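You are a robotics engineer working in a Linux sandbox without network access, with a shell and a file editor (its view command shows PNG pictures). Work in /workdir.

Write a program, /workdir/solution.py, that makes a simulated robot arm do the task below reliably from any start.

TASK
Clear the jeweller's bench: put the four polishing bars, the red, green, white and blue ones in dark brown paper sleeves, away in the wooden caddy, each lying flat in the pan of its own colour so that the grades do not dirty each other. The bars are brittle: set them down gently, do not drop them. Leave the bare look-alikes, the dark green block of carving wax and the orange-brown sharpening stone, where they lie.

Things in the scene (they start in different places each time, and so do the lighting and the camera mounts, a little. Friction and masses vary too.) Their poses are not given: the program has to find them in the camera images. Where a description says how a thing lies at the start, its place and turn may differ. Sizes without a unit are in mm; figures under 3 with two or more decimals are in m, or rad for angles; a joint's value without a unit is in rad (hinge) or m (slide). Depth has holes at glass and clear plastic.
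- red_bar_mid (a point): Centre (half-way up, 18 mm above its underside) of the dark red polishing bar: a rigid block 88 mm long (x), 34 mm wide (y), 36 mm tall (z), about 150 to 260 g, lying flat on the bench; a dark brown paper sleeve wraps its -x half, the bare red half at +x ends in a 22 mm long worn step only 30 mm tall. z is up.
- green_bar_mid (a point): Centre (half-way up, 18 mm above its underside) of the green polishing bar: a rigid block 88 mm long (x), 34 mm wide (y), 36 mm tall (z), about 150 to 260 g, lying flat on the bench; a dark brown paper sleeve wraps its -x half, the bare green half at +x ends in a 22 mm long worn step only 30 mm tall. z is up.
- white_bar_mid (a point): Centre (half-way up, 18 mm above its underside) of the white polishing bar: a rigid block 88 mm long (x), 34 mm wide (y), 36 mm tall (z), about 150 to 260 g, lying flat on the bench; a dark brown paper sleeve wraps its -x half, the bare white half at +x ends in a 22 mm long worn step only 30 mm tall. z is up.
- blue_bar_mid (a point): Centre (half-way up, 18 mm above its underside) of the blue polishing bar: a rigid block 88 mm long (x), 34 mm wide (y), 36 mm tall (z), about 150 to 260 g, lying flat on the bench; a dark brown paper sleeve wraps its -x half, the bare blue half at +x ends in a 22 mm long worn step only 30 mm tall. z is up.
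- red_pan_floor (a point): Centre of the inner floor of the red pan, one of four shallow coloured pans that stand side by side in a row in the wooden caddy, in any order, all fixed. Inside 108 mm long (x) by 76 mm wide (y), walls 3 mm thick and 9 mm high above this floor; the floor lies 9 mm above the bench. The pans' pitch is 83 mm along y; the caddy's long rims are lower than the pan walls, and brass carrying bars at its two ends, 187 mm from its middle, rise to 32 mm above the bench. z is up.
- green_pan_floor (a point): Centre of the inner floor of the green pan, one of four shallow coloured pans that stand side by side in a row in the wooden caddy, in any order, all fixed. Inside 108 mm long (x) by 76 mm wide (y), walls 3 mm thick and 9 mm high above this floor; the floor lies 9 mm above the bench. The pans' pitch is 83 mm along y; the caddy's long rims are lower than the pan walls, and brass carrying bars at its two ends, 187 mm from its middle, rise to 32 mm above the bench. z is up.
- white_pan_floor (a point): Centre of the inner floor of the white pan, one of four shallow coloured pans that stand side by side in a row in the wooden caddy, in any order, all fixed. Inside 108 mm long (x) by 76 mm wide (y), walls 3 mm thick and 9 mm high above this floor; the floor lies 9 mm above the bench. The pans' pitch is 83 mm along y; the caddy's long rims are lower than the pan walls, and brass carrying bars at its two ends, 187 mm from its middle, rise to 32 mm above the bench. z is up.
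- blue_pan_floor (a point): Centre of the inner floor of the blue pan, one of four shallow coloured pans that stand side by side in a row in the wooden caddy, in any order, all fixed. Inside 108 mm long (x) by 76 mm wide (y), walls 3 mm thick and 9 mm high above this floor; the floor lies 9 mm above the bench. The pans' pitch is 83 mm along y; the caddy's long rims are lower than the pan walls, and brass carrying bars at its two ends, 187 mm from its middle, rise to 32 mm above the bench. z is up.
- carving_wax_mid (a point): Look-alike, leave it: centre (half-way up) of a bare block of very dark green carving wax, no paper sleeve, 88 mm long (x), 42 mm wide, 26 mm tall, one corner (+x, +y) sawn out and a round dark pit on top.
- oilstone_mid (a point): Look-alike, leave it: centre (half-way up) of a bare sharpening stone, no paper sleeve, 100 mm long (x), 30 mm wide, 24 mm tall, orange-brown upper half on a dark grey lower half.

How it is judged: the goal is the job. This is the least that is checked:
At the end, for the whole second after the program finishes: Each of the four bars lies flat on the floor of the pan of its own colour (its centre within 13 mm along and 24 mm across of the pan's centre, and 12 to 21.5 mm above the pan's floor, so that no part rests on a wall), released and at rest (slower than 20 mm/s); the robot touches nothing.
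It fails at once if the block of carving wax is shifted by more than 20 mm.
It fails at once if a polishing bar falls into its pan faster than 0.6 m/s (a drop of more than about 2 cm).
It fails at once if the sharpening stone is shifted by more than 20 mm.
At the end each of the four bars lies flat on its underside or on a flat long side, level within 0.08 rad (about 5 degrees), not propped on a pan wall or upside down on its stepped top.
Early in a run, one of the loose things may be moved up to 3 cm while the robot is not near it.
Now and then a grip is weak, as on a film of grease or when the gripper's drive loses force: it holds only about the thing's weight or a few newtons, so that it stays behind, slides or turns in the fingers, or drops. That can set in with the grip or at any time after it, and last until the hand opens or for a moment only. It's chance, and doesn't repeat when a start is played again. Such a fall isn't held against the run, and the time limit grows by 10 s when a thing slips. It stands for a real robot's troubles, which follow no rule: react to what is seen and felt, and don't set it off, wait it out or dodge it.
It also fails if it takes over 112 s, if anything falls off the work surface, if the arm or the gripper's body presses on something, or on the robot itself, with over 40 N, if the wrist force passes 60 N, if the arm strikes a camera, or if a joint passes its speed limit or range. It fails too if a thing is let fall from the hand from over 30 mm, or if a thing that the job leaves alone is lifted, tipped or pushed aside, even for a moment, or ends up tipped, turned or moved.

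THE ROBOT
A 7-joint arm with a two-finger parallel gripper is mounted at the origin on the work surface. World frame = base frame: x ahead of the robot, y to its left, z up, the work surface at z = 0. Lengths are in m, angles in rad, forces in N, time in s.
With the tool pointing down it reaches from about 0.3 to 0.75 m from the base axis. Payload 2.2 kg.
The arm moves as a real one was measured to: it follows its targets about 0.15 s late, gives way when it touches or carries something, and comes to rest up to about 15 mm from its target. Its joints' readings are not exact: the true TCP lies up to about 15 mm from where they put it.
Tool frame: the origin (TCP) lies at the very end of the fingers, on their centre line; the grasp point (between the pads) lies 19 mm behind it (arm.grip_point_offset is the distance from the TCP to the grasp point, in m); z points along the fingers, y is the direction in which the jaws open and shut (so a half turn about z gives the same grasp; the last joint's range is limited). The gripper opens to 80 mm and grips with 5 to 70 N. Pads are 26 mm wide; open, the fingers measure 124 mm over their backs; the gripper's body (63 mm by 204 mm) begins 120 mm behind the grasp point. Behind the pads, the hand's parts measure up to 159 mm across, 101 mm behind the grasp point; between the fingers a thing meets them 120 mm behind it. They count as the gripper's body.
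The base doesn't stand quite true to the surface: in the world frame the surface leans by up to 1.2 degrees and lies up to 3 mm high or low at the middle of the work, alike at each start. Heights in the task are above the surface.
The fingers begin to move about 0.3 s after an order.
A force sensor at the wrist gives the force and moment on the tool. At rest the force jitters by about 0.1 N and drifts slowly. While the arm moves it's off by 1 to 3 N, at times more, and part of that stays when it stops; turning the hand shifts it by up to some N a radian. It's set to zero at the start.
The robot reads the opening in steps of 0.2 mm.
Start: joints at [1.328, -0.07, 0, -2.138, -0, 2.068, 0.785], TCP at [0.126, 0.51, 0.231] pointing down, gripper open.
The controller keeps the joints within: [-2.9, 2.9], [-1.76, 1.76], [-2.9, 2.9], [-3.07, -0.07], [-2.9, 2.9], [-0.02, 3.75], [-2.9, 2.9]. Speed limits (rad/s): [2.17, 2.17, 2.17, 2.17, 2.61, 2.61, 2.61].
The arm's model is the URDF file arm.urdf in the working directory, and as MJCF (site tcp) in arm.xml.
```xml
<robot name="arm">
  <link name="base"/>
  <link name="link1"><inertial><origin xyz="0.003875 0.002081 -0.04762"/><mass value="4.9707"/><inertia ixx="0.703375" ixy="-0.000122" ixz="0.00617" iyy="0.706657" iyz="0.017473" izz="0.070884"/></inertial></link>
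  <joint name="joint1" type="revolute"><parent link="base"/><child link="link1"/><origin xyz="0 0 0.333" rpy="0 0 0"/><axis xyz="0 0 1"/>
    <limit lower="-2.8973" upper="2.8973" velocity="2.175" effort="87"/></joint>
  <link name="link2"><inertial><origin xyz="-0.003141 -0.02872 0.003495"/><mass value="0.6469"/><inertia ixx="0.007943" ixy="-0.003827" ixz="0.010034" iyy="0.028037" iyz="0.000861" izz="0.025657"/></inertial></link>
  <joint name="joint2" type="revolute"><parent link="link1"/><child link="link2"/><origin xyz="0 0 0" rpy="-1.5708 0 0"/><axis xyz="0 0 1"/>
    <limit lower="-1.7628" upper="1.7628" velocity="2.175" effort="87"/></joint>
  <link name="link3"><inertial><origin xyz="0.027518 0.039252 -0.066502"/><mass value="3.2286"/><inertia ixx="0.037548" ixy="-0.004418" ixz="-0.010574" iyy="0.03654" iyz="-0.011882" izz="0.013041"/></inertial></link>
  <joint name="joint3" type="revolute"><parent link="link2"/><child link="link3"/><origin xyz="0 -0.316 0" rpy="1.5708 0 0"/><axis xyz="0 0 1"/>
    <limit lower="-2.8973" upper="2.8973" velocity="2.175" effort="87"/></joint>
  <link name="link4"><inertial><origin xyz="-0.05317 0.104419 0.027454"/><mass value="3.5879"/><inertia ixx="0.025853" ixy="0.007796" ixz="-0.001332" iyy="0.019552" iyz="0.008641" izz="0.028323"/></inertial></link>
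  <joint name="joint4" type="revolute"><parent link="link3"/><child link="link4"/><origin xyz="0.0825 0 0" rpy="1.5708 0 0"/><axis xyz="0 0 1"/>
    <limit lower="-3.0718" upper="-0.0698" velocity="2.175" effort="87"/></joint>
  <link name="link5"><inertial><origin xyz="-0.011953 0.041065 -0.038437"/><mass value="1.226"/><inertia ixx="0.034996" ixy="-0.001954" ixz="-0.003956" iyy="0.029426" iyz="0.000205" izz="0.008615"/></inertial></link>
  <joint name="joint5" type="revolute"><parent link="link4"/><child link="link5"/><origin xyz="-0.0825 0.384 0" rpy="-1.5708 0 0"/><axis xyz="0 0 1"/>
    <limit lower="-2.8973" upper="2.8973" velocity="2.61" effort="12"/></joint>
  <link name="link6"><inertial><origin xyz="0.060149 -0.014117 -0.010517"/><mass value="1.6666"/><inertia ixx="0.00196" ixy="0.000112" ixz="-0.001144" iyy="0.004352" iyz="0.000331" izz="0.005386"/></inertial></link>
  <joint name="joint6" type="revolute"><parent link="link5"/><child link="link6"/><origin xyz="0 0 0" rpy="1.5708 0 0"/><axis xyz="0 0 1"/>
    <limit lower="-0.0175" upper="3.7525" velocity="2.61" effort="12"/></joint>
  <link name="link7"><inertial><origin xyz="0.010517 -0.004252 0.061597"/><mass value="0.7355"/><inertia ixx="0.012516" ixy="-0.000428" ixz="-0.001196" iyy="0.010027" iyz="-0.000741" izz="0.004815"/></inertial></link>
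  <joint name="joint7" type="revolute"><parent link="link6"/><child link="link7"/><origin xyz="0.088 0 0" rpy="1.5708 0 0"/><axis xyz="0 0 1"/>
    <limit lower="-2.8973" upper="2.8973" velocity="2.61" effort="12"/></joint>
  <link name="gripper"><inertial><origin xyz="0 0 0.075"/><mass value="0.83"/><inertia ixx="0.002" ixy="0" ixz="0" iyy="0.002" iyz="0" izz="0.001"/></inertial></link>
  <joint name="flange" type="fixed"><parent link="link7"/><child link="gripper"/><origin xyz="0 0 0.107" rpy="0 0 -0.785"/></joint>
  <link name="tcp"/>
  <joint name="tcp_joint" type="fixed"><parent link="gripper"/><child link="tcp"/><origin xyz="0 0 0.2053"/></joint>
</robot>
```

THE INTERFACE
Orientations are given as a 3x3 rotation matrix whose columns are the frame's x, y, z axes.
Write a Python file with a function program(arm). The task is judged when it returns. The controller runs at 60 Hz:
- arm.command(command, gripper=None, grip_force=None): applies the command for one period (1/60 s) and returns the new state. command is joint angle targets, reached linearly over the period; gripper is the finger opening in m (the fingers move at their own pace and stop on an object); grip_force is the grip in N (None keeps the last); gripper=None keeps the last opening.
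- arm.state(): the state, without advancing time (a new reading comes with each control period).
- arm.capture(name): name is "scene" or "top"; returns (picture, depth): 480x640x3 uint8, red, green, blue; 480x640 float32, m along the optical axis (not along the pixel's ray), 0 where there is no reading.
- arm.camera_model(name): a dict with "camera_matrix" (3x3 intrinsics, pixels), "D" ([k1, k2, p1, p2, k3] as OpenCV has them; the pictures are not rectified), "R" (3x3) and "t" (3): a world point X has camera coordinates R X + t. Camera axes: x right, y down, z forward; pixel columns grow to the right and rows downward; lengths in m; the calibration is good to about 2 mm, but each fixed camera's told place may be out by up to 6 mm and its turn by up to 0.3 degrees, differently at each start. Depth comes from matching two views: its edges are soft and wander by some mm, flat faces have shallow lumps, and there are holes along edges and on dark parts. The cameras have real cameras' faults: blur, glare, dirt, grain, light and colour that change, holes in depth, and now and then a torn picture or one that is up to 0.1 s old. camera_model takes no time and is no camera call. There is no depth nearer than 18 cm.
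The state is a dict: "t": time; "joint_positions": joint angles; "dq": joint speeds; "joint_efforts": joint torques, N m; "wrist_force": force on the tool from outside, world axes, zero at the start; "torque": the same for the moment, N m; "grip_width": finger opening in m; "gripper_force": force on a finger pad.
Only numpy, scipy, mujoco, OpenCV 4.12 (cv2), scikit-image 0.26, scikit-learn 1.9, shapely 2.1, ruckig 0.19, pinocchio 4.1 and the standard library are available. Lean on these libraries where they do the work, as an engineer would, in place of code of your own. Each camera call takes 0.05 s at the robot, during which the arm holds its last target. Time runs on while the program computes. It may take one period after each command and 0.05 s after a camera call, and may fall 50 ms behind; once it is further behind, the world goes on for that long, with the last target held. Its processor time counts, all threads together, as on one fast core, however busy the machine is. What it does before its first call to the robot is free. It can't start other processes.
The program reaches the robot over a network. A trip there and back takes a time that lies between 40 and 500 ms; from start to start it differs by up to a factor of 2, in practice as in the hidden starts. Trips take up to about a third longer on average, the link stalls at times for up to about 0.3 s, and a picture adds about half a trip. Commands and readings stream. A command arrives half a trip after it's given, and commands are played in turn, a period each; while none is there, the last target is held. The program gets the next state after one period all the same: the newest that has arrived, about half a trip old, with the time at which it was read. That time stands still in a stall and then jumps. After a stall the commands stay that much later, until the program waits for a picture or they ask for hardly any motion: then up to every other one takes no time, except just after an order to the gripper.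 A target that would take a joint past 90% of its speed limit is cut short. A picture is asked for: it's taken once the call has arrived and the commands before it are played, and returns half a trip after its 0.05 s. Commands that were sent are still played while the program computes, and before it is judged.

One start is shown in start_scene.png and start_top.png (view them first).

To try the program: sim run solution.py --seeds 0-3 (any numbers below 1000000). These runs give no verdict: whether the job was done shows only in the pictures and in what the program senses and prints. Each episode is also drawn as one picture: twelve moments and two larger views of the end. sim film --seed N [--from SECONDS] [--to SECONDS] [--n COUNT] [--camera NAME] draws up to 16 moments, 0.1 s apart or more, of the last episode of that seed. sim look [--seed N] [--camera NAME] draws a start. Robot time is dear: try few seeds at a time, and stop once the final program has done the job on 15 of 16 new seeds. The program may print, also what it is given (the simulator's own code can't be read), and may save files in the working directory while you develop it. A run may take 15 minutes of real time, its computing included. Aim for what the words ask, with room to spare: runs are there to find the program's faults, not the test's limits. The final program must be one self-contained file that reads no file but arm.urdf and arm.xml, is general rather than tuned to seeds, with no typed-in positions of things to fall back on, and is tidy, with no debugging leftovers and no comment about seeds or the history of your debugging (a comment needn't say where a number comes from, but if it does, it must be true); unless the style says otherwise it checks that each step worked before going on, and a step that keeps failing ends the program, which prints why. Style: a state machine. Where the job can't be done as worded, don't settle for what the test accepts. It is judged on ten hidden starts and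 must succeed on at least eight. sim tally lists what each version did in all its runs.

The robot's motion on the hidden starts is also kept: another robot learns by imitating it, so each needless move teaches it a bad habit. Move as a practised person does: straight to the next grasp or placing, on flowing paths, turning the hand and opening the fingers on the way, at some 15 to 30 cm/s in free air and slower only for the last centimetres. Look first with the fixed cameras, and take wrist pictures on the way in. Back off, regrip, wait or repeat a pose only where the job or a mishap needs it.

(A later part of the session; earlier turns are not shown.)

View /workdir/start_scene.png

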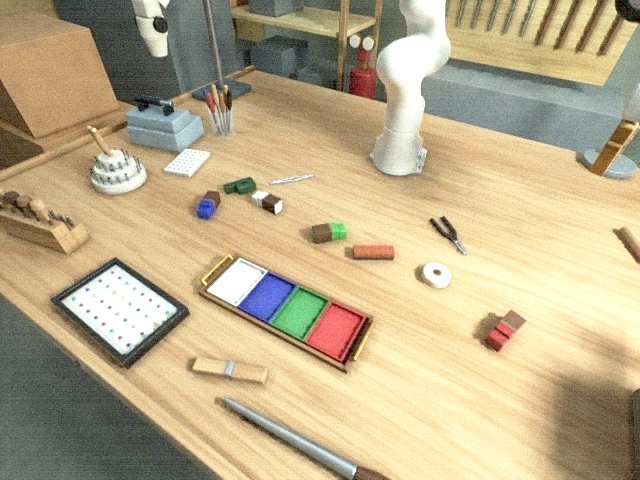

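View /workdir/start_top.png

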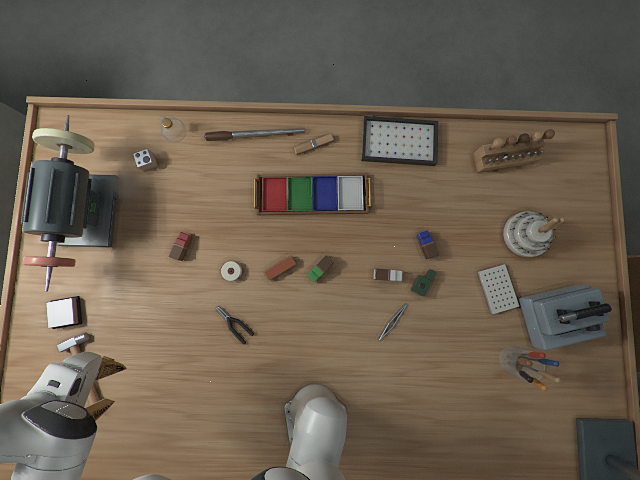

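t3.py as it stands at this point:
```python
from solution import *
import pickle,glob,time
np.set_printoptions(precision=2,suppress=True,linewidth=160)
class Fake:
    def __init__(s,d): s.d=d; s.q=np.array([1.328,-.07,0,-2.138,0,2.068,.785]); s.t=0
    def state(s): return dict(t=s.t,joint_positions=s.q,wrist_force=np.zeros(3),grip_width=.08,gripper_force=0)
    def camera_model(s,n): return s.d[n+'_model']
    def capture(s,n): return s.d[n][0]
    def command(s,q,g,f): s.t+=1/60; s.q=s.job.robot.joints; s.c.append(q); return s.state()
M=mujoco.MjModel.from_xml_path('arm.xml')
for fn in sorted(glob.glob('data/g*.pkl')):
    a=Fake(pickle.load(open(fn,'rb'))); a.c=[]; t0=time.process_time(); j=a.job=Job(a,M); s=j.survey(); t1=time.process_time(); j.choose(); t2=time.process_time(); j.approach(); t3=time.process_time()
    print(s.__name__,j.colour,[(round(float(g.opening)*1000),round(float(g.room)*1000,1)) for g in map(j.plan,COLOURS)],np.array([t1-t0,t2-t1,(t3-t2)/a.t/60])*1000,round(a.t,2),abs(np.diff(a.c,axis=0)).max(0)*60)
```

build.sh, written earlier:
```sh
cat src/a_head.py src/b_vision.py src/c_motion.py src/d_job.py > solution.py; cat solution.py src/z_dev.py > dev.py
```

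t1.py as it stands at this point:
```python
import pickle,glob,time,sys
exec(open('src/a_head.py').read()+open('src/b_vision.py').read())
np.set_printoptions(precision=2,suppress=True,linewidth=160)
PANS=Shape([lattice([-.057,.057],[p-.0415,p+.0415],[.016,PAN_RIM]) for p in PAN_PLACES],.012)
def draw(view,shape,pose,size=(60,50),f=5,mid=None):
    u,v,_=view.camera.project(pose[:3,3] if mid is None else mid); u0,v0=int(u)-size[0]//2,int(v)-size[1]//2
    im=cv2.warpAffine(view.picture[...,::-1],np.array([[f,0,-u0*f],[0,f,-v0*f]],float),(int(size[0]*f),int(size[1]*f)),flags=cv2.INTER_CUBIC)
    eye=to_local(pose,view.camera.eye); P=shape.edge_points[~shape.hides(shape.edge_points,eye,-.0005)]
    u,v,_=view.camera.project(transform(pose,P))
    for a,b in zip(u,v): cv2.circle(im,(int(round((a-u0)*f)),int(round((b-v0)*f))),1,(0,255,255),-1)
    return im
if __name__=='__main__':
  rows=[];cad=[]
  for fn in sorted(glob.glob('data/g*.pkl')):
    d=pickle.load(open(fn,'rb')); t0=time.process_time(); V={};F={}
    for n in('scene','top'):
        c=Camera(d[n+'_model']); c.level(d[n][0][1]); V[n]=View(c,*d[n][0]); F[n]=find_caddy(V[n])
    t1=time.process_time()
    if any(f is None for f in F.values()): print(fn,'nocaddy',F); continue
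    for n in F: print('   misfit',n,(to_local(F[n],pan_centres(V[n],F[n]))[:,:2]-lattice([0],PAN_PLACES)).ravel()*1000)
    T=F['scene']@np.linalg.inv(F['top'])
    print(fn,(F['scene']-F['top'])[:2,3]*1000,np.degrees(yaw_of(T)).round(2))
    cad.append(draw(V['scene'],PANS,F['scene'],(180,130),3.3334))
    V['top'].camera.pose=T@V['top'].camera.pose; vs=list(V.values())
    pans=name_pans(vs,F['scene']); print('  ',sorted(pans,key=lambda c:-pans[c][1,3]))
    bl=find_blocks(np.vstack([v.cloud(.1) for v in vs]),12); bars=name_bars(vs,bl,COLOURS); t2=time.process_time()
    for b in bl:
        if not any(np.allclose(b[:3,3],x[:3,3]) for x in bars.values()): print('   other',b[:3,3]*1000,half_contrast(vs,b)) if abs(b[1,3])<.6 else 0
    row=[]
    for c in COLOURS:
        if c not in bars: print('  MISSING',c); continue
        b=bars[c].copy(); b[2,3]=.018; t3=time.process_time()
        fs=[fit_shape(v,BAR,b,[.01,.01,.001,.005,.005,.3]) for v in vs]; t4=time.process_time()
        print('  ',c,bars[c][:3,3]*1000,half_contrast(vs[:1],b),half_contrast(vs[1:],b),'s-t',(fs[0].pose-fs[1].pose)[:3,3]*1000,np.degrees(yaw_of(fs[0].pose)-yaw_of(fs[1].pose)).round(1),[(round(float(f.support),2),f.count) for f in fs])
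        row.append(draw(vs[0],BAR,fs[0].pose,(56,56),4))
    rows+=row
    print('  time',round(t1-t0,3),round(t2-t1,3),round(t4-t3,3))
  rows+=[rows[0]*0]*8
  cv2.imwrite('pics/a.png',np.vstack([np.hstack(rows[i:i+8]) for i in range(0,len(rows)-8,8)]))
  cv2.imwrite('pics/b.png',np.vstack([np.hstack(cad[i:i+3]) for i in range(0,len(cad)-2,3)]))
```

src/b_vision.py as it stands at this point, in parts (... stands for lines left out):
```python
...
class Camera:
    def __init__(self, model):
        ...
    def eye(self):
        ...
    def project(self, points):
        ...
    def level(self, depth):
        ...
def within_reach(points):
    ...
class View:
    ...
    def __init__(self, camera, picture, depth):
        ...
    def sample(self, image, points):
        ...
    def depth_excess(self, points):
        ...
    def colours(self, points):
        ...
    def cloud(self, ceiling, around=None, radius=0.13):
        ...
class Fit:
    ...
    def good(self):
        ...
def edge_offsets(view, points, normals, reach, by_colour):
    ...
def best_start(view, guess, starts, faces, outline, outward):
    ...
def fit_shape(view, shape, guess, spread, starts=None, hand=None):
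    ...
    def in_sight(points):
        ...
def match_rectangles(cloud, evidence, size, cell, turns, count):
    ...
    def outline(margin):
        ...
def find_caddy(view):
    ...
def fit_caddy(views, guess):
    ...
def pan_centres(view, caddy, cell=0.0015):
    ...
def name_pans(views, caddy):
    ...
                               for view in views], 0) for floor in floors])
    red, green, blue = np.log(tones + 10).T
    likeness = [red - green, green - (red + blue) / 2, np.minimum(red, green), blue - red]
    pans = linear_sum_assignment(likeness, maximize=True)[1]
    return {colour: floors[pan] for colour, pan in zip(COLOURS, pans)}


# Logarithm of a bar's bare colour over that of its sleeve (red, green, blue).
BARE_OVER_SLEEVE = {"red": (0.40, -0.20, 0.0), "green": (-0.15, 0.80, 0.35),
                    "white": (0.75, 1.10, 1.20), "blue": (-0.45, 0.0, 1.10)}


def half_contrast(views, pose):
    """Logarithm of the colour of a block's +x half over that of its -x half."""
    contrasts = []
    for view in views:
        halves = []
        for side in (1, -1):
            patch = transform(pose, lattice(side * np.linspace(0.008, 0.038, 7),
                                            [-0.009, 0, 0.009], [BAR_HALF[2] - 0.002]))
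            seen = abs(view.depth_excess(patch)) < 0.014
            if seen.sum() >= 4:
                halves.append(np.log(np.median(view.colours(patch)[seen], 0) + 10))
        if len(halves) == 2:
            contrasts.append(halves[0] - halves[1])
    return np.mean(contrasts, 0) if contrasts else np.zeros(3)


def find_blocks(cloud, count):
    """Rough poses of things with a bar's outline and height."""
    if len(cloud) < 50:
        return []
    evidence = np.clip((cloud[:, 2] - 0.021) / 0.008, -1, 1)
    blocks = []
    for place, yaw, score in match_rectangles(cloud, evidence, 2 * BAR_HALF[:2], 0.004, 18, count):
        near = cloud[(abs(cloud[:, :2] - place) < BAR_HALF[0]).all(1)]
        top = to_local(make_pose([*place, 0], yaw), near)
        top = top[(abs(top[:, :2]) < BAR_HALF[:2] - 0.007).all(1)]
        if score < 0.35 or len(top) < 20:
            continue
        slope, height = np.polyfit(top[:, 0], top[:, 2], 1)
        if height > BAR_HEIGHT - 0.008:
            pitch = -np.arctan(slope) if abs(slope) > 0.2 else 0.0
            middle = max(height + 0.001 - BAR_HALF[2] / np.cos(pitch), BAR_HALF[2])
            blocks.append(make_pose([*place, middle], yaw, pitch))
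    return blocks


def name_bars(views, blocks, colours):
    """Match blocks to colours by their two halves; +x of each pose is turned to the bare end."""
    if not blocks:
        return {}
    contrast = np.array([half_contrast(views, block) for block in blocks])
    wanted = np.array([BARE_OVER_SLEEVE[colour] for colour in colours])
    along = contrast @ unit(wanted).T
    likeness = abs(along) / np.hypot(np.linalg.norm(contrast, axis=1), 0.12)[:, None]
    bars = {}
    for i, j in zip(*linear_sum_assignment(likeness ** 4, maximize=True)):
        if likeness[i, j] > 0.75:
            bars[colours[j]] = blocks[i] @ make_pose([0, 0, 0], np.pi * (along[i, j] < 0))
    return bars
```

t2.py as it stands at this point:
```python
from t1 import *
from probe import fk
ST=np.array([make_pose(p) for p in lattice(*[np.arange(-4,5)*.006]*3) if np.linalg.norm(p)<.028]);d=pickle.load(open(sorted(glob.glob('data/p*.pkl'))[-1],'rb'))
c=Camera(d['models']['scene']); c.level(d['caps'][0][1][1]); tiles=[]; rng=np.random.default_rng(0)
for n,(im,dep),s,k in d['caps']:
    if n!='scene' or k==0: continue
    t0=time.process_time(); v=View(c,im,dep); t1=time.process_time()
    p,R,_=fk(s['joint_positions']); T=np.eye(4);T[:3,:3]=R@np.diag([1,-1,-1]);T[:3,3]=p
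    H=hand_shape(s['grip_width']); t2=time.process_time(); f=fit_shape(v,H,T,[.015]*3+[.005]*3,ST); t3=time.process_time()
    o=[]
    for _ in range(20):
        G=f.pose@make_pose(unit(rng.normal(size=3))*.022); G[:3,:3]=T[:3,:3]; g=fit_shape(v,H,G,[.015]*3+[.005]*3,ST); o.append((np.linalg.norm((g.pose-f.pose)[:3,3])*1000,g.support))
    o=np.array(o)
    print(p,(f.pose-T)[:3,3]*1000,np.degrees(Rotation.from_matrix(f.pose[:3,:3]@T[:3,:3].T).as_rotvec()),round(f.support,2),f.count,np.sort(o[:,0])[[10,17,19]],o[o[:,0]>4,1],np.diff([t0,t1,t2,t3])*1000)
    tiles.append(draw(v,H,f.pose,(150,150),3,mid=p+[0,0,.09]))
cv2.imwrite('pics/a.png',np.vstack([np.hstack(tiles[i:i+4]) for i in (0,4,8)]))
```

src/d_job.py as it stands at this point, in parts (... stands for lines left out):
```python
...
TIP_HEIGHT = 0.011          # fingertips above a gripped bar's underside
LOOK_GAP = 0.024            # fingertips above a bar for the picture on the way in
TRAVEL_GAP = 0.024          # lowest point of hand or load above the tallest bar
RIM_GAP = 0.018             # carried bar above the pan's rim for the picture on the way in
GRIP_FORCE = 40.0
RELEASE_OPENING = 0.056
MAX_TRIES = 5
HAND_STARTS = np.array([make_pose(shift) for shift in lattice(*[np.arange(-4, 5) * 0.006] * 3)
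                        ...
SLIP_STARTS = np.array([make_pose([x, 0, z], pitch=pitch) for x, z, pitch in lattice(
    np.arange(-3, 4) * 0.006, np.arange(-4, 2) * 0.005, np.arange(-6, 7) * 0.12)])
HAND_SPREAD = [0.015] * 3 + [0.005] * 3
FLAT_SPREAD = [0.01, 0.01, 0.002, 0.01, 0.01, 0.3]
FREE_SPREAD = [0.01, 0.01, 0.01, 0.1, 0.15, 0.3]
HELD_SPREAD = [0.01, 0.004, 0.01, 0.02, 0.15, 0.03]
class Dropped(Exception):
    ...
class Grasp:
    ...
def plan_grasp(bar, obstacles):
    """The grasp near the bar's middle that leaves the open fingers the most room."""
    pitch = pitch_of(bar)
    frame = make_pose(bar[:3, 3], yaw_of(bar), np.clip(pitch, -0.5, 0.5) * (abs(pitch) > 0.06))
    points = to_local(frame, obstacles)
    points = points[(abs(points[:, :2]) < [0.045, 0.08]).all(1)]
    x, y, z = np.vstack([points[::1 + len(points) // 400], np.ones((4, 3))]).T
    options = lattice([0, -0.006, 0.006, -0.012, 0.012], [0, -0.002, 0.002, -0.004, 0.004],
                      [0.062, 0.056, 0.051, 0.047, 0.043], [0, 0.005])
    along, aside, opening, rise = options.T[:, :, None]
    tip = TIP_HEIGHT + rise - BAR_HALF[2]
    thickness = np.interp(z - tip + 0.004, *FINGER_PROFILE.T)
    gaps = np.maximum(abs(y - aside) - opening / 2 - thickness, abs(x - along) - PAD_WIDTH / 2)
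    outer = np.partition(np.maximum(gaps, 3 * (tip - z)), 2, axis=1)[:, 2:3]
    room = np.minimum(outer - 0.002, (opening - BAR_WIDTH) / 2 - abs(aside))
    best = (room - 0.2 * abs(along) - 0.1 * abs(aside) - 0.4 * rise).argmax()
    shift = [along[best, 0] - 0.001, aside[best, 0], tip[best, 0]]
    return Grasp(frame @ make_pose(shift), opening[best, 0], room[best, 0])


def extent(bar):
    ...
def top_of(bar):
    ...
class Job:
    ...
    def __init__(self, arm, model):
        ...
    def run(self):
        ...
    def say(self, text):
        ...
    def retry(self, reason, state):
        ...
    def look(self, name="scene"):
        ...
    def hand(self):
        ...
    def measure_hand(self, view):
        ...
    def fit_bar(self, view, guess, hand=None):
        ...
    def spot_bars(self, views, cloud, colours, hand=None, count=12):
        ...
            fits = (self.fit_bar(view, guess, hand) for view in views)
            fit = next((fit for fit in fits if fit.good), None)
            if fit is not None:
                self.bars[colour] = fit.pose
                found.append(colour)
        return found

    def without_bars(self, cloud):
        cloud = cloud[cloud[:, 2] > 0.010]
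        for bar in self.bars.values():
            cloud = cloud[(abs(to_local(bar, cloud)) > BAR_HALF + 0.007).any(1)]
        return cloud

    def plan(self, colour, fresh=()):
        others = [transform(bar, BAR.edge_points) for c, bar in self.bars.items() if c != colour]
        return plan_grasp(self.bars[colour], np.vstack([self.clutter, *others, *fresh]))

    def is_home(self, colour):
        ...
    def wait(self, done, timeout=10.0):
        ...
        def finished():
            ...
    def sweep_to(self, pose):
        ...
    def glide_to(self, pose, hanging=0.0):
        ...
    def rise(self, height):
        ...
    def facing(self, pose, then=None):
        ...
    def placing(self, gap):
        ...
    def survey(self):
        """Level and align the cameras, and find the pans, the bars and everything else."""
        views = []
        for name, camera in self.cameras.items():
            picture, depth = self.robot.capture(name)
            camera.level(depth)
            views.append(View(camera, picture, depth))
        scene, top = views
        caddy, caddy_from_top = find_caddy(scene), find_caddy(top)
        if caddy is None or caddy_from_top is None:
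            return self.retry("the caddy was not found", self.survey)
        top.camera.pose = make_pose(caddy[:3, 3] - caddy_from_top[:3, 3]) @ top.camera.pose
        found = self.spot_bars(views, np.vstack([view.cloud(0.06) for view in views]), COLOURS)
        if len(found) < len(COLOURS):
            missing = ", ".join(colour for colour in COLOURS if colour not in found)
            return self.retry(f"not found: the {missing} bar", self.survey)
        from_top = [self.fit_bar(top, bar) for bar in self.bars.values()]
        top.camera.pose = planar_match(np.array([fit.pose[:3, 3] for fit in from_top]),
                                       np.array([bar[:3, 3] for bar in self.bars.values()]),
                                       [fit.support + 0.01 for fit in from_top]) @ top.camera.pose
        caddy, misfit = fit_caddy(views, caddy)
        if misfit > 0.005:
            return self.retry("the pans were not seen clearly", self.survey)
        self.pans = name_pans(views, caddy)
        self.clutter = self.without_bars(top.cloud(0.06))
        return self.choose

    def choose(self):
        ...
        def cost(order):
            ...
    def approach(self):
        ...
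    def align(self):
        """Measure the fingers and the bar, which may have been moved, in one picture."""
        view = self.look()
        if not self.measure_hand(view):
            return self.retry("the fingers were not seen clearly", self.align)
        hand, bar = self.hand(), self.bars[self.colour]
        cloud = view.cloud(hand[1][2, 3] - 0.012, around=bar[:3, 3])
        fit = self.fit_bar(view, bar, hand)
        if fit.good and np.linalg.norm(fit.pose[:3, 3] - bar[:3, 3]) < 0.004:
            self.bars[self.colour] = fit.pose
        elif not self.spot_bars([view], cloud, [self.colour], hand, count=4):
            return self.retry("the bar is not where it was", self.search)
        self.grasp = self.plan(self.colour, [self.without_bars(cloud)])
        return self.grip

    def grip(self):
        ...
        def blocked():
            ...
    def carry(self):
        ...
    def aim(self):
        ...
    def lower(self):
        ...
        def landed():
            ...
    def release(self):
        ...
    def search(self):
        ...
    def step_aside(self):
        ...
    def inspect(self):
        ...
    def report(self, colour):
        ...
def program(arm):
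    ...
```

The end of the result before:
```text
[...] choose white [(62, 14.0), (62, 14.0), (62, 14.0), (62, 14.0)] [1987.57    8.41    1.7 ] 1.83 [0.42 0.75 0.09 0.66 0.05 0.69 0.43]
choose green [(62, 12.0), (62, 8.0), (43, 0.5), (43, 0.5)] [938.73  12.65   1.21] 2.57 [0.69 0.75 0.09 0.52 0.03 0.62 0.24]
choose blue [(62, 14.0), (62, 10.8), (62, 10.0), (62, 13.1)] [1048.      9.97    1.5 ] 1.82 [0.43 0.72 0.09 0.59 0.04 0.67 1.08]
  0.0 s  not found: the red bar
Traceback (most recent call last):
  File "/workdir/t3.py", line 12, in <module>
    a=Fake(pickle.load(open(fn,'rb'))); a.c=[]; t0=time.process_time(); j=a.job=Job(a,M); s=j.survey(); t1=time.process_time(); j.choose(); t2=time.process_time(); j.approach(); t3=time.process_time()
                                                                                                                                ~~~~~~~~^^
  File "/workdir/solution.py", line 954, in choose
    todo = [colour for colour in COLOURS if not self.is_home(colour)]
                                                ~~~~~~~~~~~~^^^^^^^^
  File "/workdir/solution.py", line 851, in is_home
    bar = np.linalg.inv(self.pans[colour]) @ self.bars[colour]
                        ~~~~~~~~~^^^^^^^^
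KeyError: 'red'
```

```bash
cd /workdir; python - <<'E'
b=open('src/b_vision.py').read()
i=b.index("# Logarithm of a bar's bare")
b=b[:i]+'''# Logarithm of a bar's bare colour over that of its sleeve (red, green, blue).
BARE_OVER_SLEEVE = {"red": (0.32, -0.16, 0.0), "green": (-0.08, 0.62, 0.32),
                    "white": (0.72, 0.96, 1.15), "blue": (-0.35, -0.04, 0.82)}


def half_tones(views, pose):
    """Logarithms of the colours of a block's +x half and -x half."""
    tones = []
    for view in views:
        halves = []
        for side in (1, -1):
            patch = transform(pose, lattice(side * np.linspace(0.008, 0.038, 7),
                                            [-0.009, 0, 0.009], [BAR_HALF[2] - 0.002]))
            seen = abs(view.depth_excess(patch)) < 0.014
            if seen.sum() >= 4:
                halves.append(np.log(np.median(view.colours(patch)[seen], 0) + 10))
        if len(halves) == 2:
            tones.append(halves)
    return np.mean(tones, 0) if tones else np.zeros((2, 3))


'''+b[b.index("def find_blocks"):b.index("def name_bars")].replace("Rough poses of things","Rough poses and scores of things").replace("blocks.append(make_pose([*place, middle], yaw, pitch))","blocks.append((make_pose([*place, middle], yaw, pitch), score))")+'''def name_bars(views, blocks, colours):
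    """Match blocks to colours by their two halves; +x of each pose is turned to the bare end."""
    if not blocks:
        return {}
    poses, scores = zip(*blocks)
    tones = np.array([half_tones(views, pose) for pose in poses])
    contrast = tones[:, 0] - tones[:, 1]
    along = contrast @ unit(np.array([BARE_OVER_SLEEVE[colour] for colour in COLOURS])).T
    warmth = tones[:, :, 0] - tones[:, :, 2]
    brown_sleeve = np.where(along > 0, warmth[:, 1:], warmth[:, :1]) > 0.08
    likeness = brown_sleeve * abs(along) / np.hypot(np.linalg.norm(contrast, axis=1), 0.12)[:, None]
    merit = likeness ** 4 * np.array(scores)[:, None]
    return {COLOURS[j]: poses[i] @ make_pose(0, np.pi * (along[i, j] < 0))
            for i, j in zip(*linear_sum_assignment(merit, maximize=True))
            if likeness[i, j] > 0.65 and COLOURS[j] in colours}


'''
open('src/b_vision.py','w').write(b)
E
sh build.sh; cat >> t3.py <<'E'
    vs=[View(j.cameras[n],*a.d[n][0]) for n in j.cameras]
    B=find_blocks(np.vstack([v.cloud(.06) for v in vs]),12)
    print('     ',[(round(float(s),2),round(float(p[2,3]*1000)),(half_tones(vs,p)@[1,0,-1]).round(2).tolist()) for p,s in B])
    sc=j.without_bars(vs[0].cloud(.055))
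    for c in COLOURS:
        g=j.plan(c,[sc]); im=np.full((220,220,3),255,np.uint8); px=lambda p:(int(110+p[1]*1300),int(110+p[0]*1300))
        for P,col in((j.clutter,(0,0,1)),(sc,(0,1,0))):
            for p in to_local(j.bars[c],P):
                if abs(p[:2]).max()<.09: cv2.circle(im,px(p),1,tuple(int(255 if k else max(0,220-(p[2]+.008)*14000)) for k in col),-1)
        cv2.rectangle(im,px(-BAR_HALF),px(BAR_HALF),(0,0,0)); o=to_local(j.bars[c],g.pose[:3,3])
        for sd in(1,-1): cv2.rectangle(im,px(o+[-.013,sd*g.opening/2,0]),px(o+[.013,sd*(g.opening/2+.01),0]),(255,0,0))
        cv2.putText(im,f'{c} {g.opening*1000:.0f} {g.room*1000:.1f}',(2,12),0,.5,(0,0,0)); im[-1]=0;im[:,-1]=0; globals().setdefault('TT',[]).append(im)
cv2.imwrite('pics/a.png',np.vstack([np.hstack(TT[i:i+8]) for i in range(0,48,8)]))
E
python t3.py
```

View /workdir/pics/a.png

```text
choose blue [(62, 12.6), (62, 14.0), (62, 5.7), (62, 14.0)] [445.65   6.35   0.97] 1.82 [0.57 0.44 0.09 0.36 0.04 0.5  1.6 ]
      [(0.75, 18, [-0.36, 0.66]), (0.73, 18, [0.63, 0.29]), (0.73, 18, [0.49, 0.84]), (0.72, 19, [0.02, 0.48])]
choose red [(62, 14.0), (62, 14.0), (62, 14.0), (62, 14.0)] [384.28   4.54   0.81] 2.2 [0.46 0.73 0.09 0.65 0.04 0.71 0.17]
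      [(0.73, 18, [-0.73, 0.46]), (0.71, 18, [0.02, 0.43]), (0.69, 18, [0.74, 0.46]), (0.66, 18, [0.05, 0.43])]
choose white [(43, -0.8), (62, 14.0), (62, 8.2), (62, 14.0)] [438.01   6.55   0.8 ] 1.9 [0.5  0.57 0.09 0.36 0.04 0.48 0.99]
      [(0.77, 18, [-0.85, 0.32]), (0.73, 18, [0.72, 0.39]), (0.69, 18, [0.32, -0.05]), (0.59, 18, [0.02, 0.39])]
choose red [(62, 14.0), (62, 14.0), (62, 10.4), (62, 10.0)] [683.6    5.31   0.83] 1.87 [0.61 0.44 0.09 0.46 0.04 0.55 1.42]
      [(0.77, 18, [0.61, 0.38]), (0.71, 18, [0.36, 0.03]), (0.69, 18, [0.44, -0.69]), (0.63, 18, [-0.0, 0.35])]
choose white [(62, 4.1), (62, 7.4), (62, 3.0), (62, 7.1)] [1024.89   12.89    2.41] 1.95 [0.43 0.76 0.09 0.7  0.02 0.69 0.33]
      [(0.78, 18, [0.07, 0.49]), (0.75, 18, [0.47, -0.73]), (0.73, 18, [0.78, 0.51]), (0.7, 18, [0.35, 0.04])]
choose blue [(62, 14.0), (62, 14.0), (62, 14.0), (62, 14.0)] [1032.11    8.37    1.52] 1.9 [0.5  0.57 0.09 0.36 0.04 0.47 0.85]
      [(0.75, 18, [0.0, 0.33]), (0.71, 18, [0.42, 0.73]), (0.69, 18, [0.35, -0.7]), (0.68, 18, [0.39, 0.06])]
choose white [(62, 9.3), (62, 13.4), (62, 14.0), (43, 0.5)] [792.65   6.67   0.91] 1.88 [0.54 0.57 0.09 0.28 0.03 0.47 0.26]
      [(0.76, 18, [0.79, 0.47]), (0.75, 18, [0.01, 0.45]), (0.72, 19, [0.06, 0.49]), (0.69, 18, [-0.7, 0.43])]
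choose white [(62, 13.8), (62, 4.4), (62, 14.0), (62, 14.0)] [544.3    5.62   0.73] 1.6 [0.57 0.37 0.09 0.49 0.04 0.53 1.96]
      [(0.76, 19, [0.03, 0.47]), (0.75, 18, [0.64, 0.39]), (0.72, 18, [0.47, 0.12]), (0.62, 18, [0.44, -0.82])]
choose white [(62, 14.0), (62, 14.0), (62, 14.0), (62, 14.0)] [575.42   4.87   0.79] 1.83 [0.42 0.75 0.09 0.66 0.05 0.69 0.43]
      [(0.69, 18, [-0.0, 0.31]), (0.69, 18, [0.42, 0.04]), (0.67, 18, [-0.66, 0.4]), (0.66, 18, [0.41, 0.72])]
choose green [(62, 12.0), (62, 8.0), (43, 0.5), (43, 0.5)] [557.26   9.83   0.93] 2.57 [0.69 0.75 0.09 0.52 0.03 0.62 0.24]
      [(0.78, 19, [0.01, 0.4]), (0.75, 18, [-0.6, 0.37]), (0.69, 18, [0.02, 0.43]), (0.64, 18, [0.4, 0.73])]
choose blue [(62, 14.0), (62, 10.8), (62, 10.0), (62, 13.1)] [707.82   8.33   1.13] 1.82 [0.43 0.72 0.09 0.59 0.04 0.67 1.08]
      [(0.74, 18, [0.39, 0.03]), (0.74, 19, [0.38, 0.07]), (0.72, 18, [0.64, 0.34]), (0.68, 18, [0.42, -0.83])]
choose red [(62, 5.7), (62, 14.0), (62, 14.0), (62, 11.2)] [966.46   9.94   1.54] 1.83 [0.46 0.63 0.09 0.41 0.04 0.6  1.  ]
      [(0.73, 18, [-0.73, 0.42]), (0.72, 18, [0.44, 0.12]), (0.7, 18, [0.73, 0.39]), (0.65, 18, [0.43, 0.01])]
```

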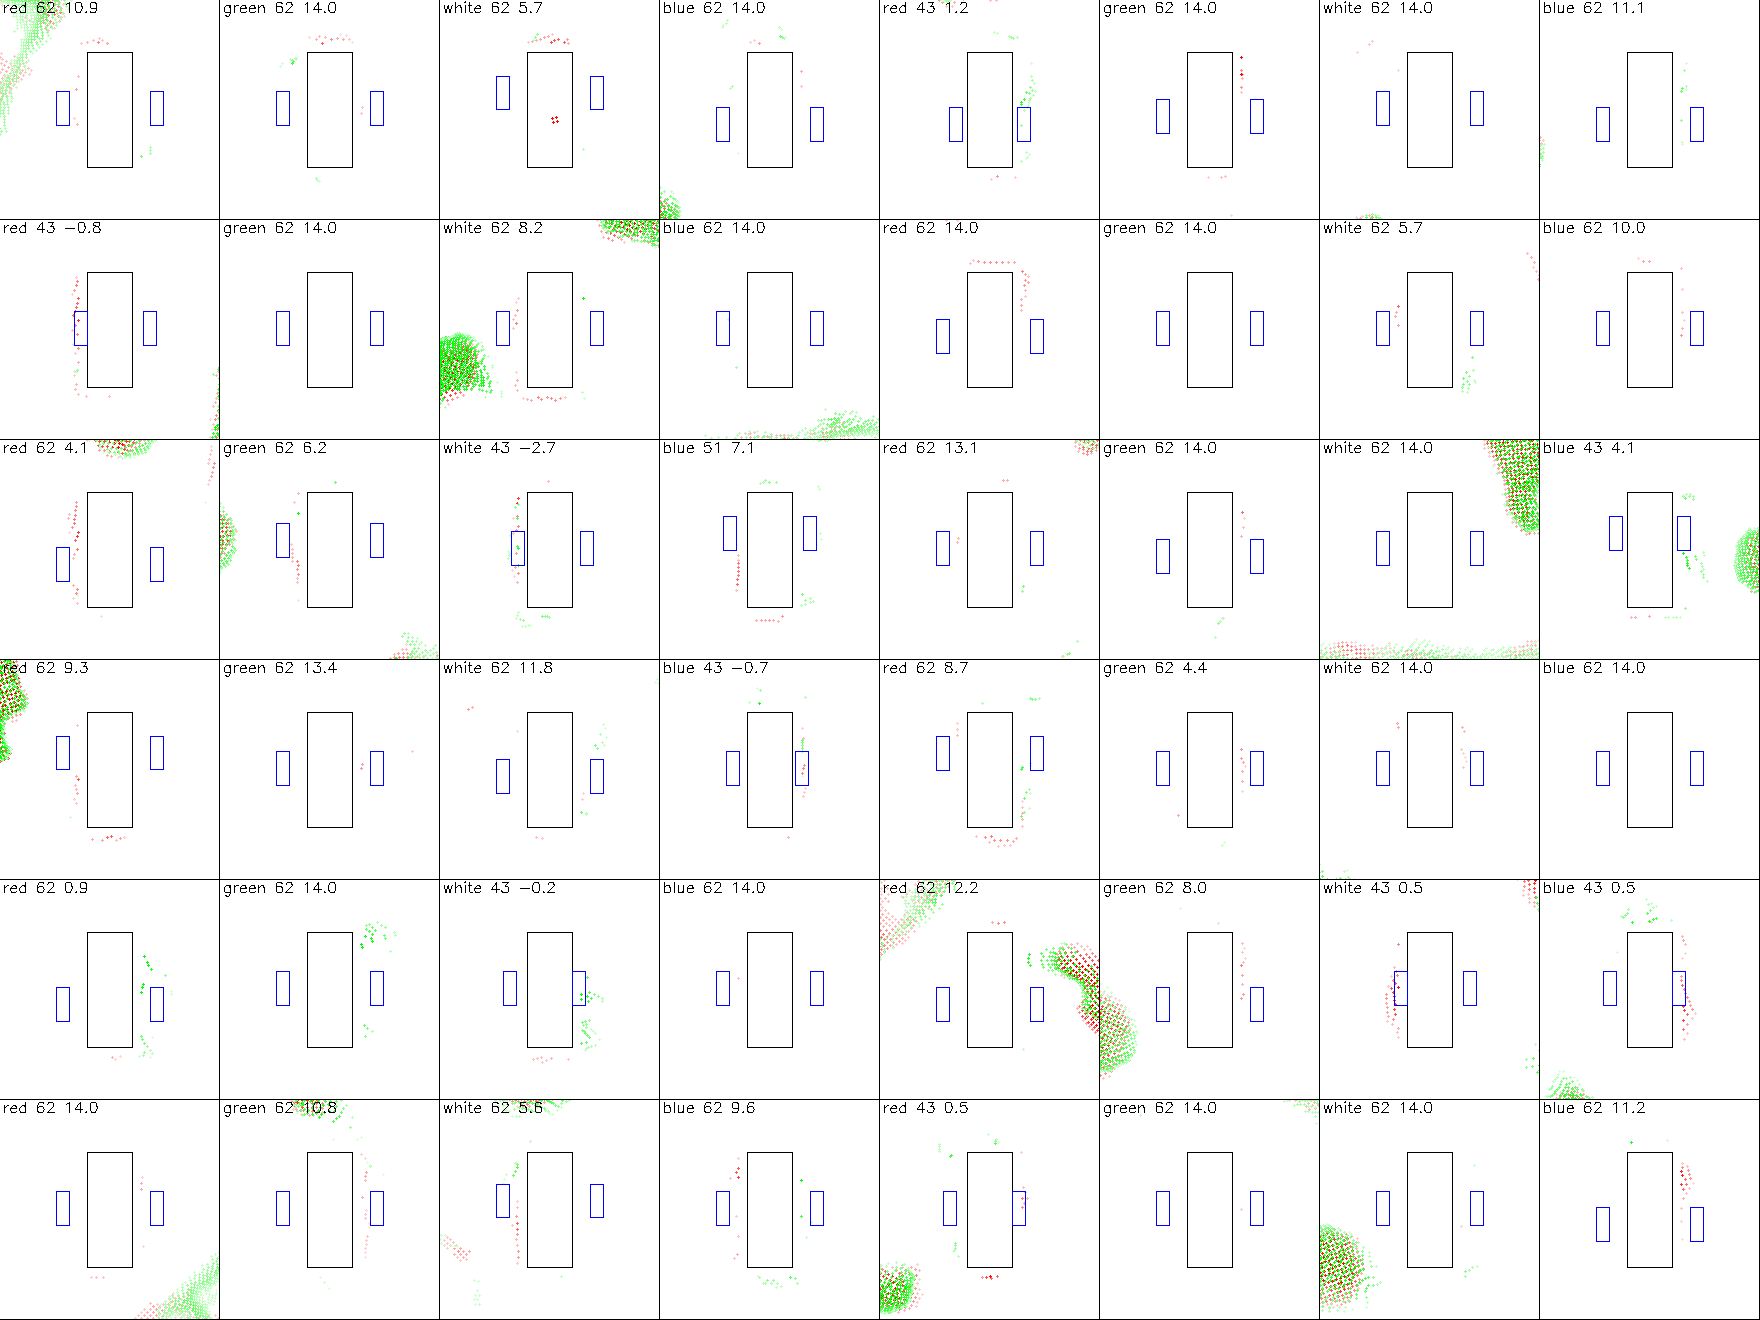

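```bash
cd /workdir; python - <<'E'
d=open('src/d_job.py').read()
d=d.replace('''    def without_bars(self, cloud):
        cloud = cloud[cloud[:, 2] > 0.010]
        for bar in self.bars.values():
            cloud = cloud[(abs(to_local(bar, cloud)) > BAR_HALF + 0.007).any(1)]
        return cloud
''','''    def without_bars(self, view, cloud):
        """What stands on the bench, less the bars and the smear of depth around and behind them."""
        cloud = cloud[cloud[:, 2] > 0.010]
        for bar in self.bars.values():
            points = to_local(bar, cloud)
            own = (abs(points) < BAR_HALF + 0.013).all(1)
            near = (abs(points) < 0.1).all(1)
            own[near] |= BAR.hides(points[near], to_local(bar, view.camera.eye), 0.008)
            cloud = cloud[~own]
        return cloud
''').replace("self.without_bars(top.cloud","self.without_bars(top, top.cloud").replace("self.without_bars(cloud)","self.without_bars(view, cloud)")
d=d.replace("np.ones((4, 3))","np.ones((5, 3))").replace("3 * (tip - z)), 2, axis=1)[:, 2:3]","3 * (tip - z)), 4, axis=1)[:, 4:5]")
open('src/d_job.py','w').write(d)
E
sed -i 's/without_bars(vs\[0\].cloud/without_bars(vs[0],vs[0].cloud/' t3.py; sh build.sh; python t3.py | grep choose | cut -c1-70; time sim run dev.py --seeds 1
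```

```text
choose blue [(62, 14.0), (62, 14.0), (62, 14.0), (62, 14.0)] [839.61  
choose red [(62, 14.0), (62, 14.0), (62, 14.0), (62, 14.0)] [431.32   
choose white [(62, 14.0), (62, 14.0), (62, 14.0), (62, 14.0)] [446.57 
choose red [(62, 14.0), (62, 14.0), (62, 14.0), (62, 14.0)] [823.77   
choose white [(62, 14.0), (62, 14.0), (62, 14.0), (62, 14.0)] [739.98 
choose blue [(62, 14.0), (62, 14.0), (62, 14.0), (62, 14.0)] [1158.81 
choose white [(62, 14.0), (62, 14.0), (62, 14.0), (62, 14.0)] [1142.6 
choose white [(62, 14.0), (62, 14.0), (62, 14.0), (62, 14.0)] [913.02 
choose white [(62, 14.0), (62, 14.0), (62, 14.0), (62, 14.0)] [1063.63
choose blue [(62, 14.0), (62, 14.0), (62, 14.0), (62, 14.0)] [1025.07 
choose blue [(62, 14.0), (62, 14.0), (62, 14.0), (62, 14.0)] [1111.   
choose red [(62, 14.0), (62, 14.0), (62, 14.0), (62, 14.0)] [904.81  1
seed 1: stopped at 87.30 s: the program stopped with an error, or used up its computing time (87.3 s, 0.28 s of it while the program computed)
  peaks (forces smoothed over 0.04 s; joint_speed as a share of its limit): {'wrist_N': 9.01, 'joint_speed': 0.56}
  printed:
    Traceback (most recent call last):
      File "/workdir/dev.py", line 1180, in program
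        job.look('top'); n=f"data/r{int(time.time()*1000)%100000000}.pkl"; pickle.dump(_LOG,open(n,'wb')); print(n)
                                                                           ~~~~~~~~~~~^^^^^^^^^^^^^^^^^^^
    OSError: [Errno 27] File too large
      7.6 s  white bar: -0.6 mm along, +1.6 across, 20.5 above its pan's centre, tilted 3.7 deg
     15.7 s  red bar: -1.6 mm along, -2.5 across, 17.1 above its pan's centre, tilted 1.3 deg
     22.8 s  green bar: -0.1 mm along, -3.0 across, 17.7 above its pan's centre, tilted 3.2 deg
     26.2 s  blue: the bar slipped out of the fingers
     33.0 s  blue bar: -2.0 mm along, -2.6 across, 18.8 above its pan's centre, tilted 3.7 deg
     34.0 s  green: the bar does not lie flat in its pan
     39.0 s  green bar: +4.9 mm along, -2.7 across, 18.1 above its pan's centre, tilted 4.8 deg
     44.0 s  green bar: +5.1 mm along, -1.4 across, 16.9 above its pan's centre, tilted 5.1 deg
     49.5 s  green bar: +0.3 mm along, +1.2 across, 17.0 above its pan's centre, tilted 3.9 deg
     50.5 s  green: the bar does not lie flat in its pan
     55.1 s  green bar: +3.8 mm along, -2.5 across, 17.5 above its pan's centre, tilted 4.9 deg
     60.1 s  green bar: +5.1 mm along, -1.5 across, 17.9 above its pan's centre, tilted 4.5 deg
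     65.1 s  green bar: +1.0 mm along, -0.6 across, 19.1 above its pan's centre, tilted 5.0 deg
     69.9 s  green bar: +6.2 mm along, -1.5 across, 17.2 above its pan's centre, tilted 4.3 deg
     74.7 s  green bar: +1.4 mm along, +0.5 across, 17.5 above its pan's centre, tilted 3.8 deg
     75.7 s  green: the bar does not lie flat in its pan
     80.5 s  green bar: +4.5 mm along, -1.3 across, 18.0 above its pan's centre, tilted 4.0 deg
     81.4 s  green: the bar does not lie flat in its pan
     86.2 s  green bar: +4.8 mm along, +1.6 across, 17.4 above its pan's centre, tilted 3.7 deg
     87.2 s  stopped: green: the bar does not lie flat in its pan (5 times)
seed 1 drawn, picture: /workdir/pics/film_14_1.png
1 run

real	5m56.775s
user	0m0.068s
sys	0m0.005s
```

View /workdir/pics/film_14_1.png

```bash
cd /workdir; ls -la data; df -h . | tail -1
```

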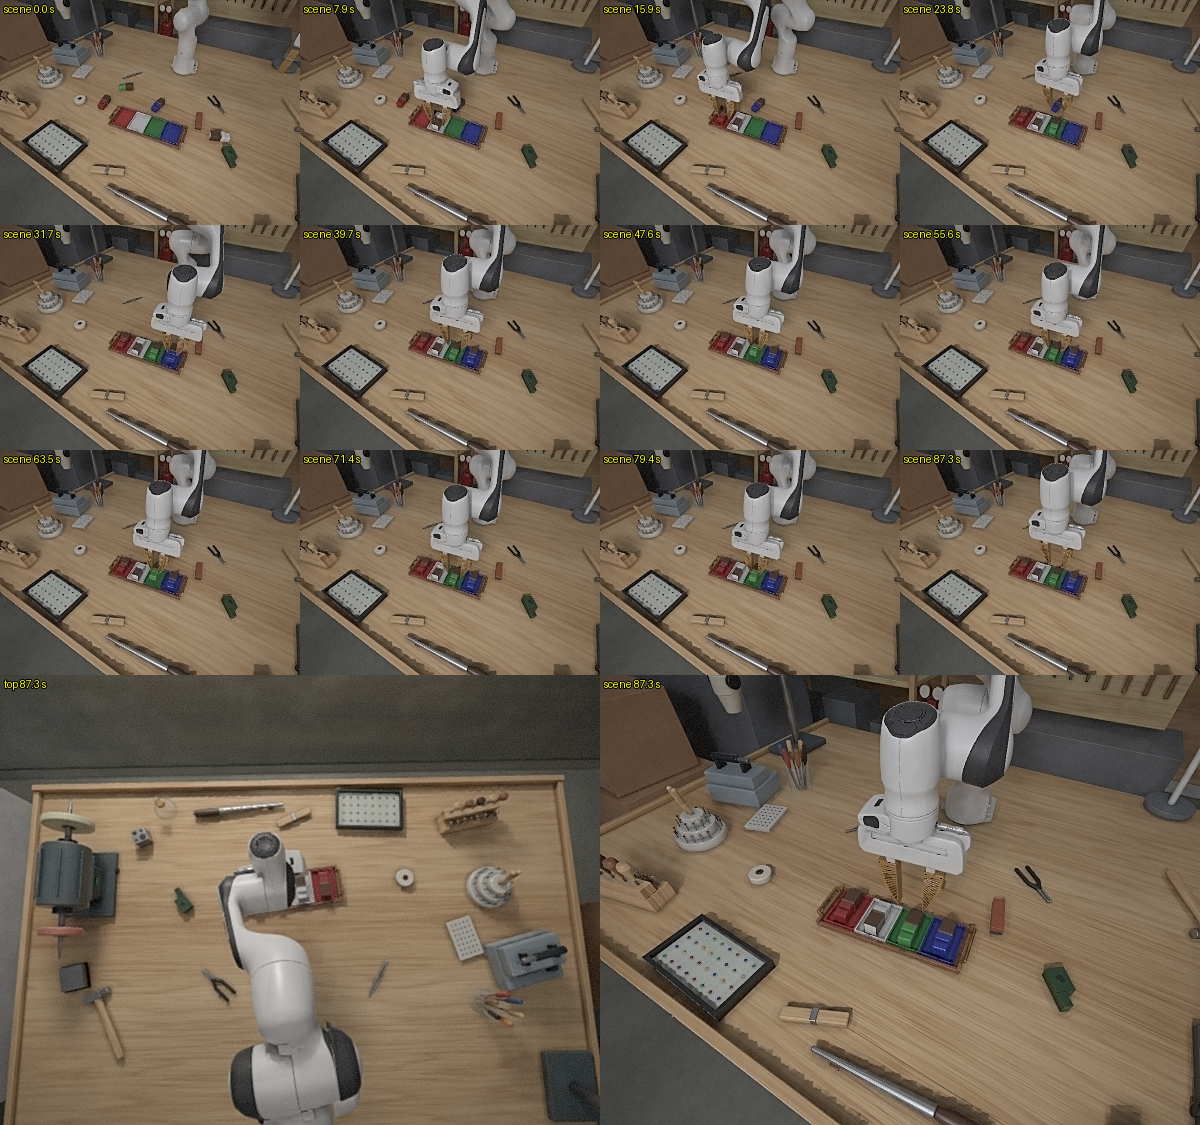

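```text
total 209256
drwxr-xr-x 2 agent agent     4096 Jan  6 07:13 .
drwxr-xr-x 6 agent agent     4096 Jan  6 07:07 ..
-rw-r--r-- 1 agent agent 12903924 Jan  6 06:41 g17665779.pkl
-rw-r--r-- 1 agent agent 12903924 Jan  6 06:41 g17665940.pkl
-rw-r--r-- 1 agent agent 12903924 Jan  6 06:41 g17666226.pkl
-rw-r--r-- 1 agent agent 12903924 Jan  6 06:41 g17666718.pkl
-rw-r--r-- 1 agent agent  4301938 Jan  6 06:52 g18367079.pkl
-rw-r--r-- 1 agent agent  4301938 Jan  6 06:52 g18367228.pkl
-rw-r--r-- 1 agent agent  4301938 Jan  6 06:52 g18367803.pkl
-rw-r--r-- 1 agent agent  4301938 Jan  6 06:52 g18368227.pkl
-rw-r--r-- 1 agent agent  4301938 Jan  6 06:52 g18376106.pkl
-rw-r--r-- 1 agent agent  4301938 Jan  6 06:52 g18376993.pkl
-rw-r--r-- 1 agent agent  4301938 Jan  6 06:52 g18378718.pkl
-rw-r--r-- 1 agent agent  4301938 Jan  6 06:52 g18379080.pkl
-rw-r--r-- 1 agent agent 61089991 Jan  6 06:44 p17867390.pkl
-rw-r--r-- 1 agent agent 67108864 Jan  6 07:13 r19607588.pkl
/dev/vda        252G  2.9G   79G   4% /
```

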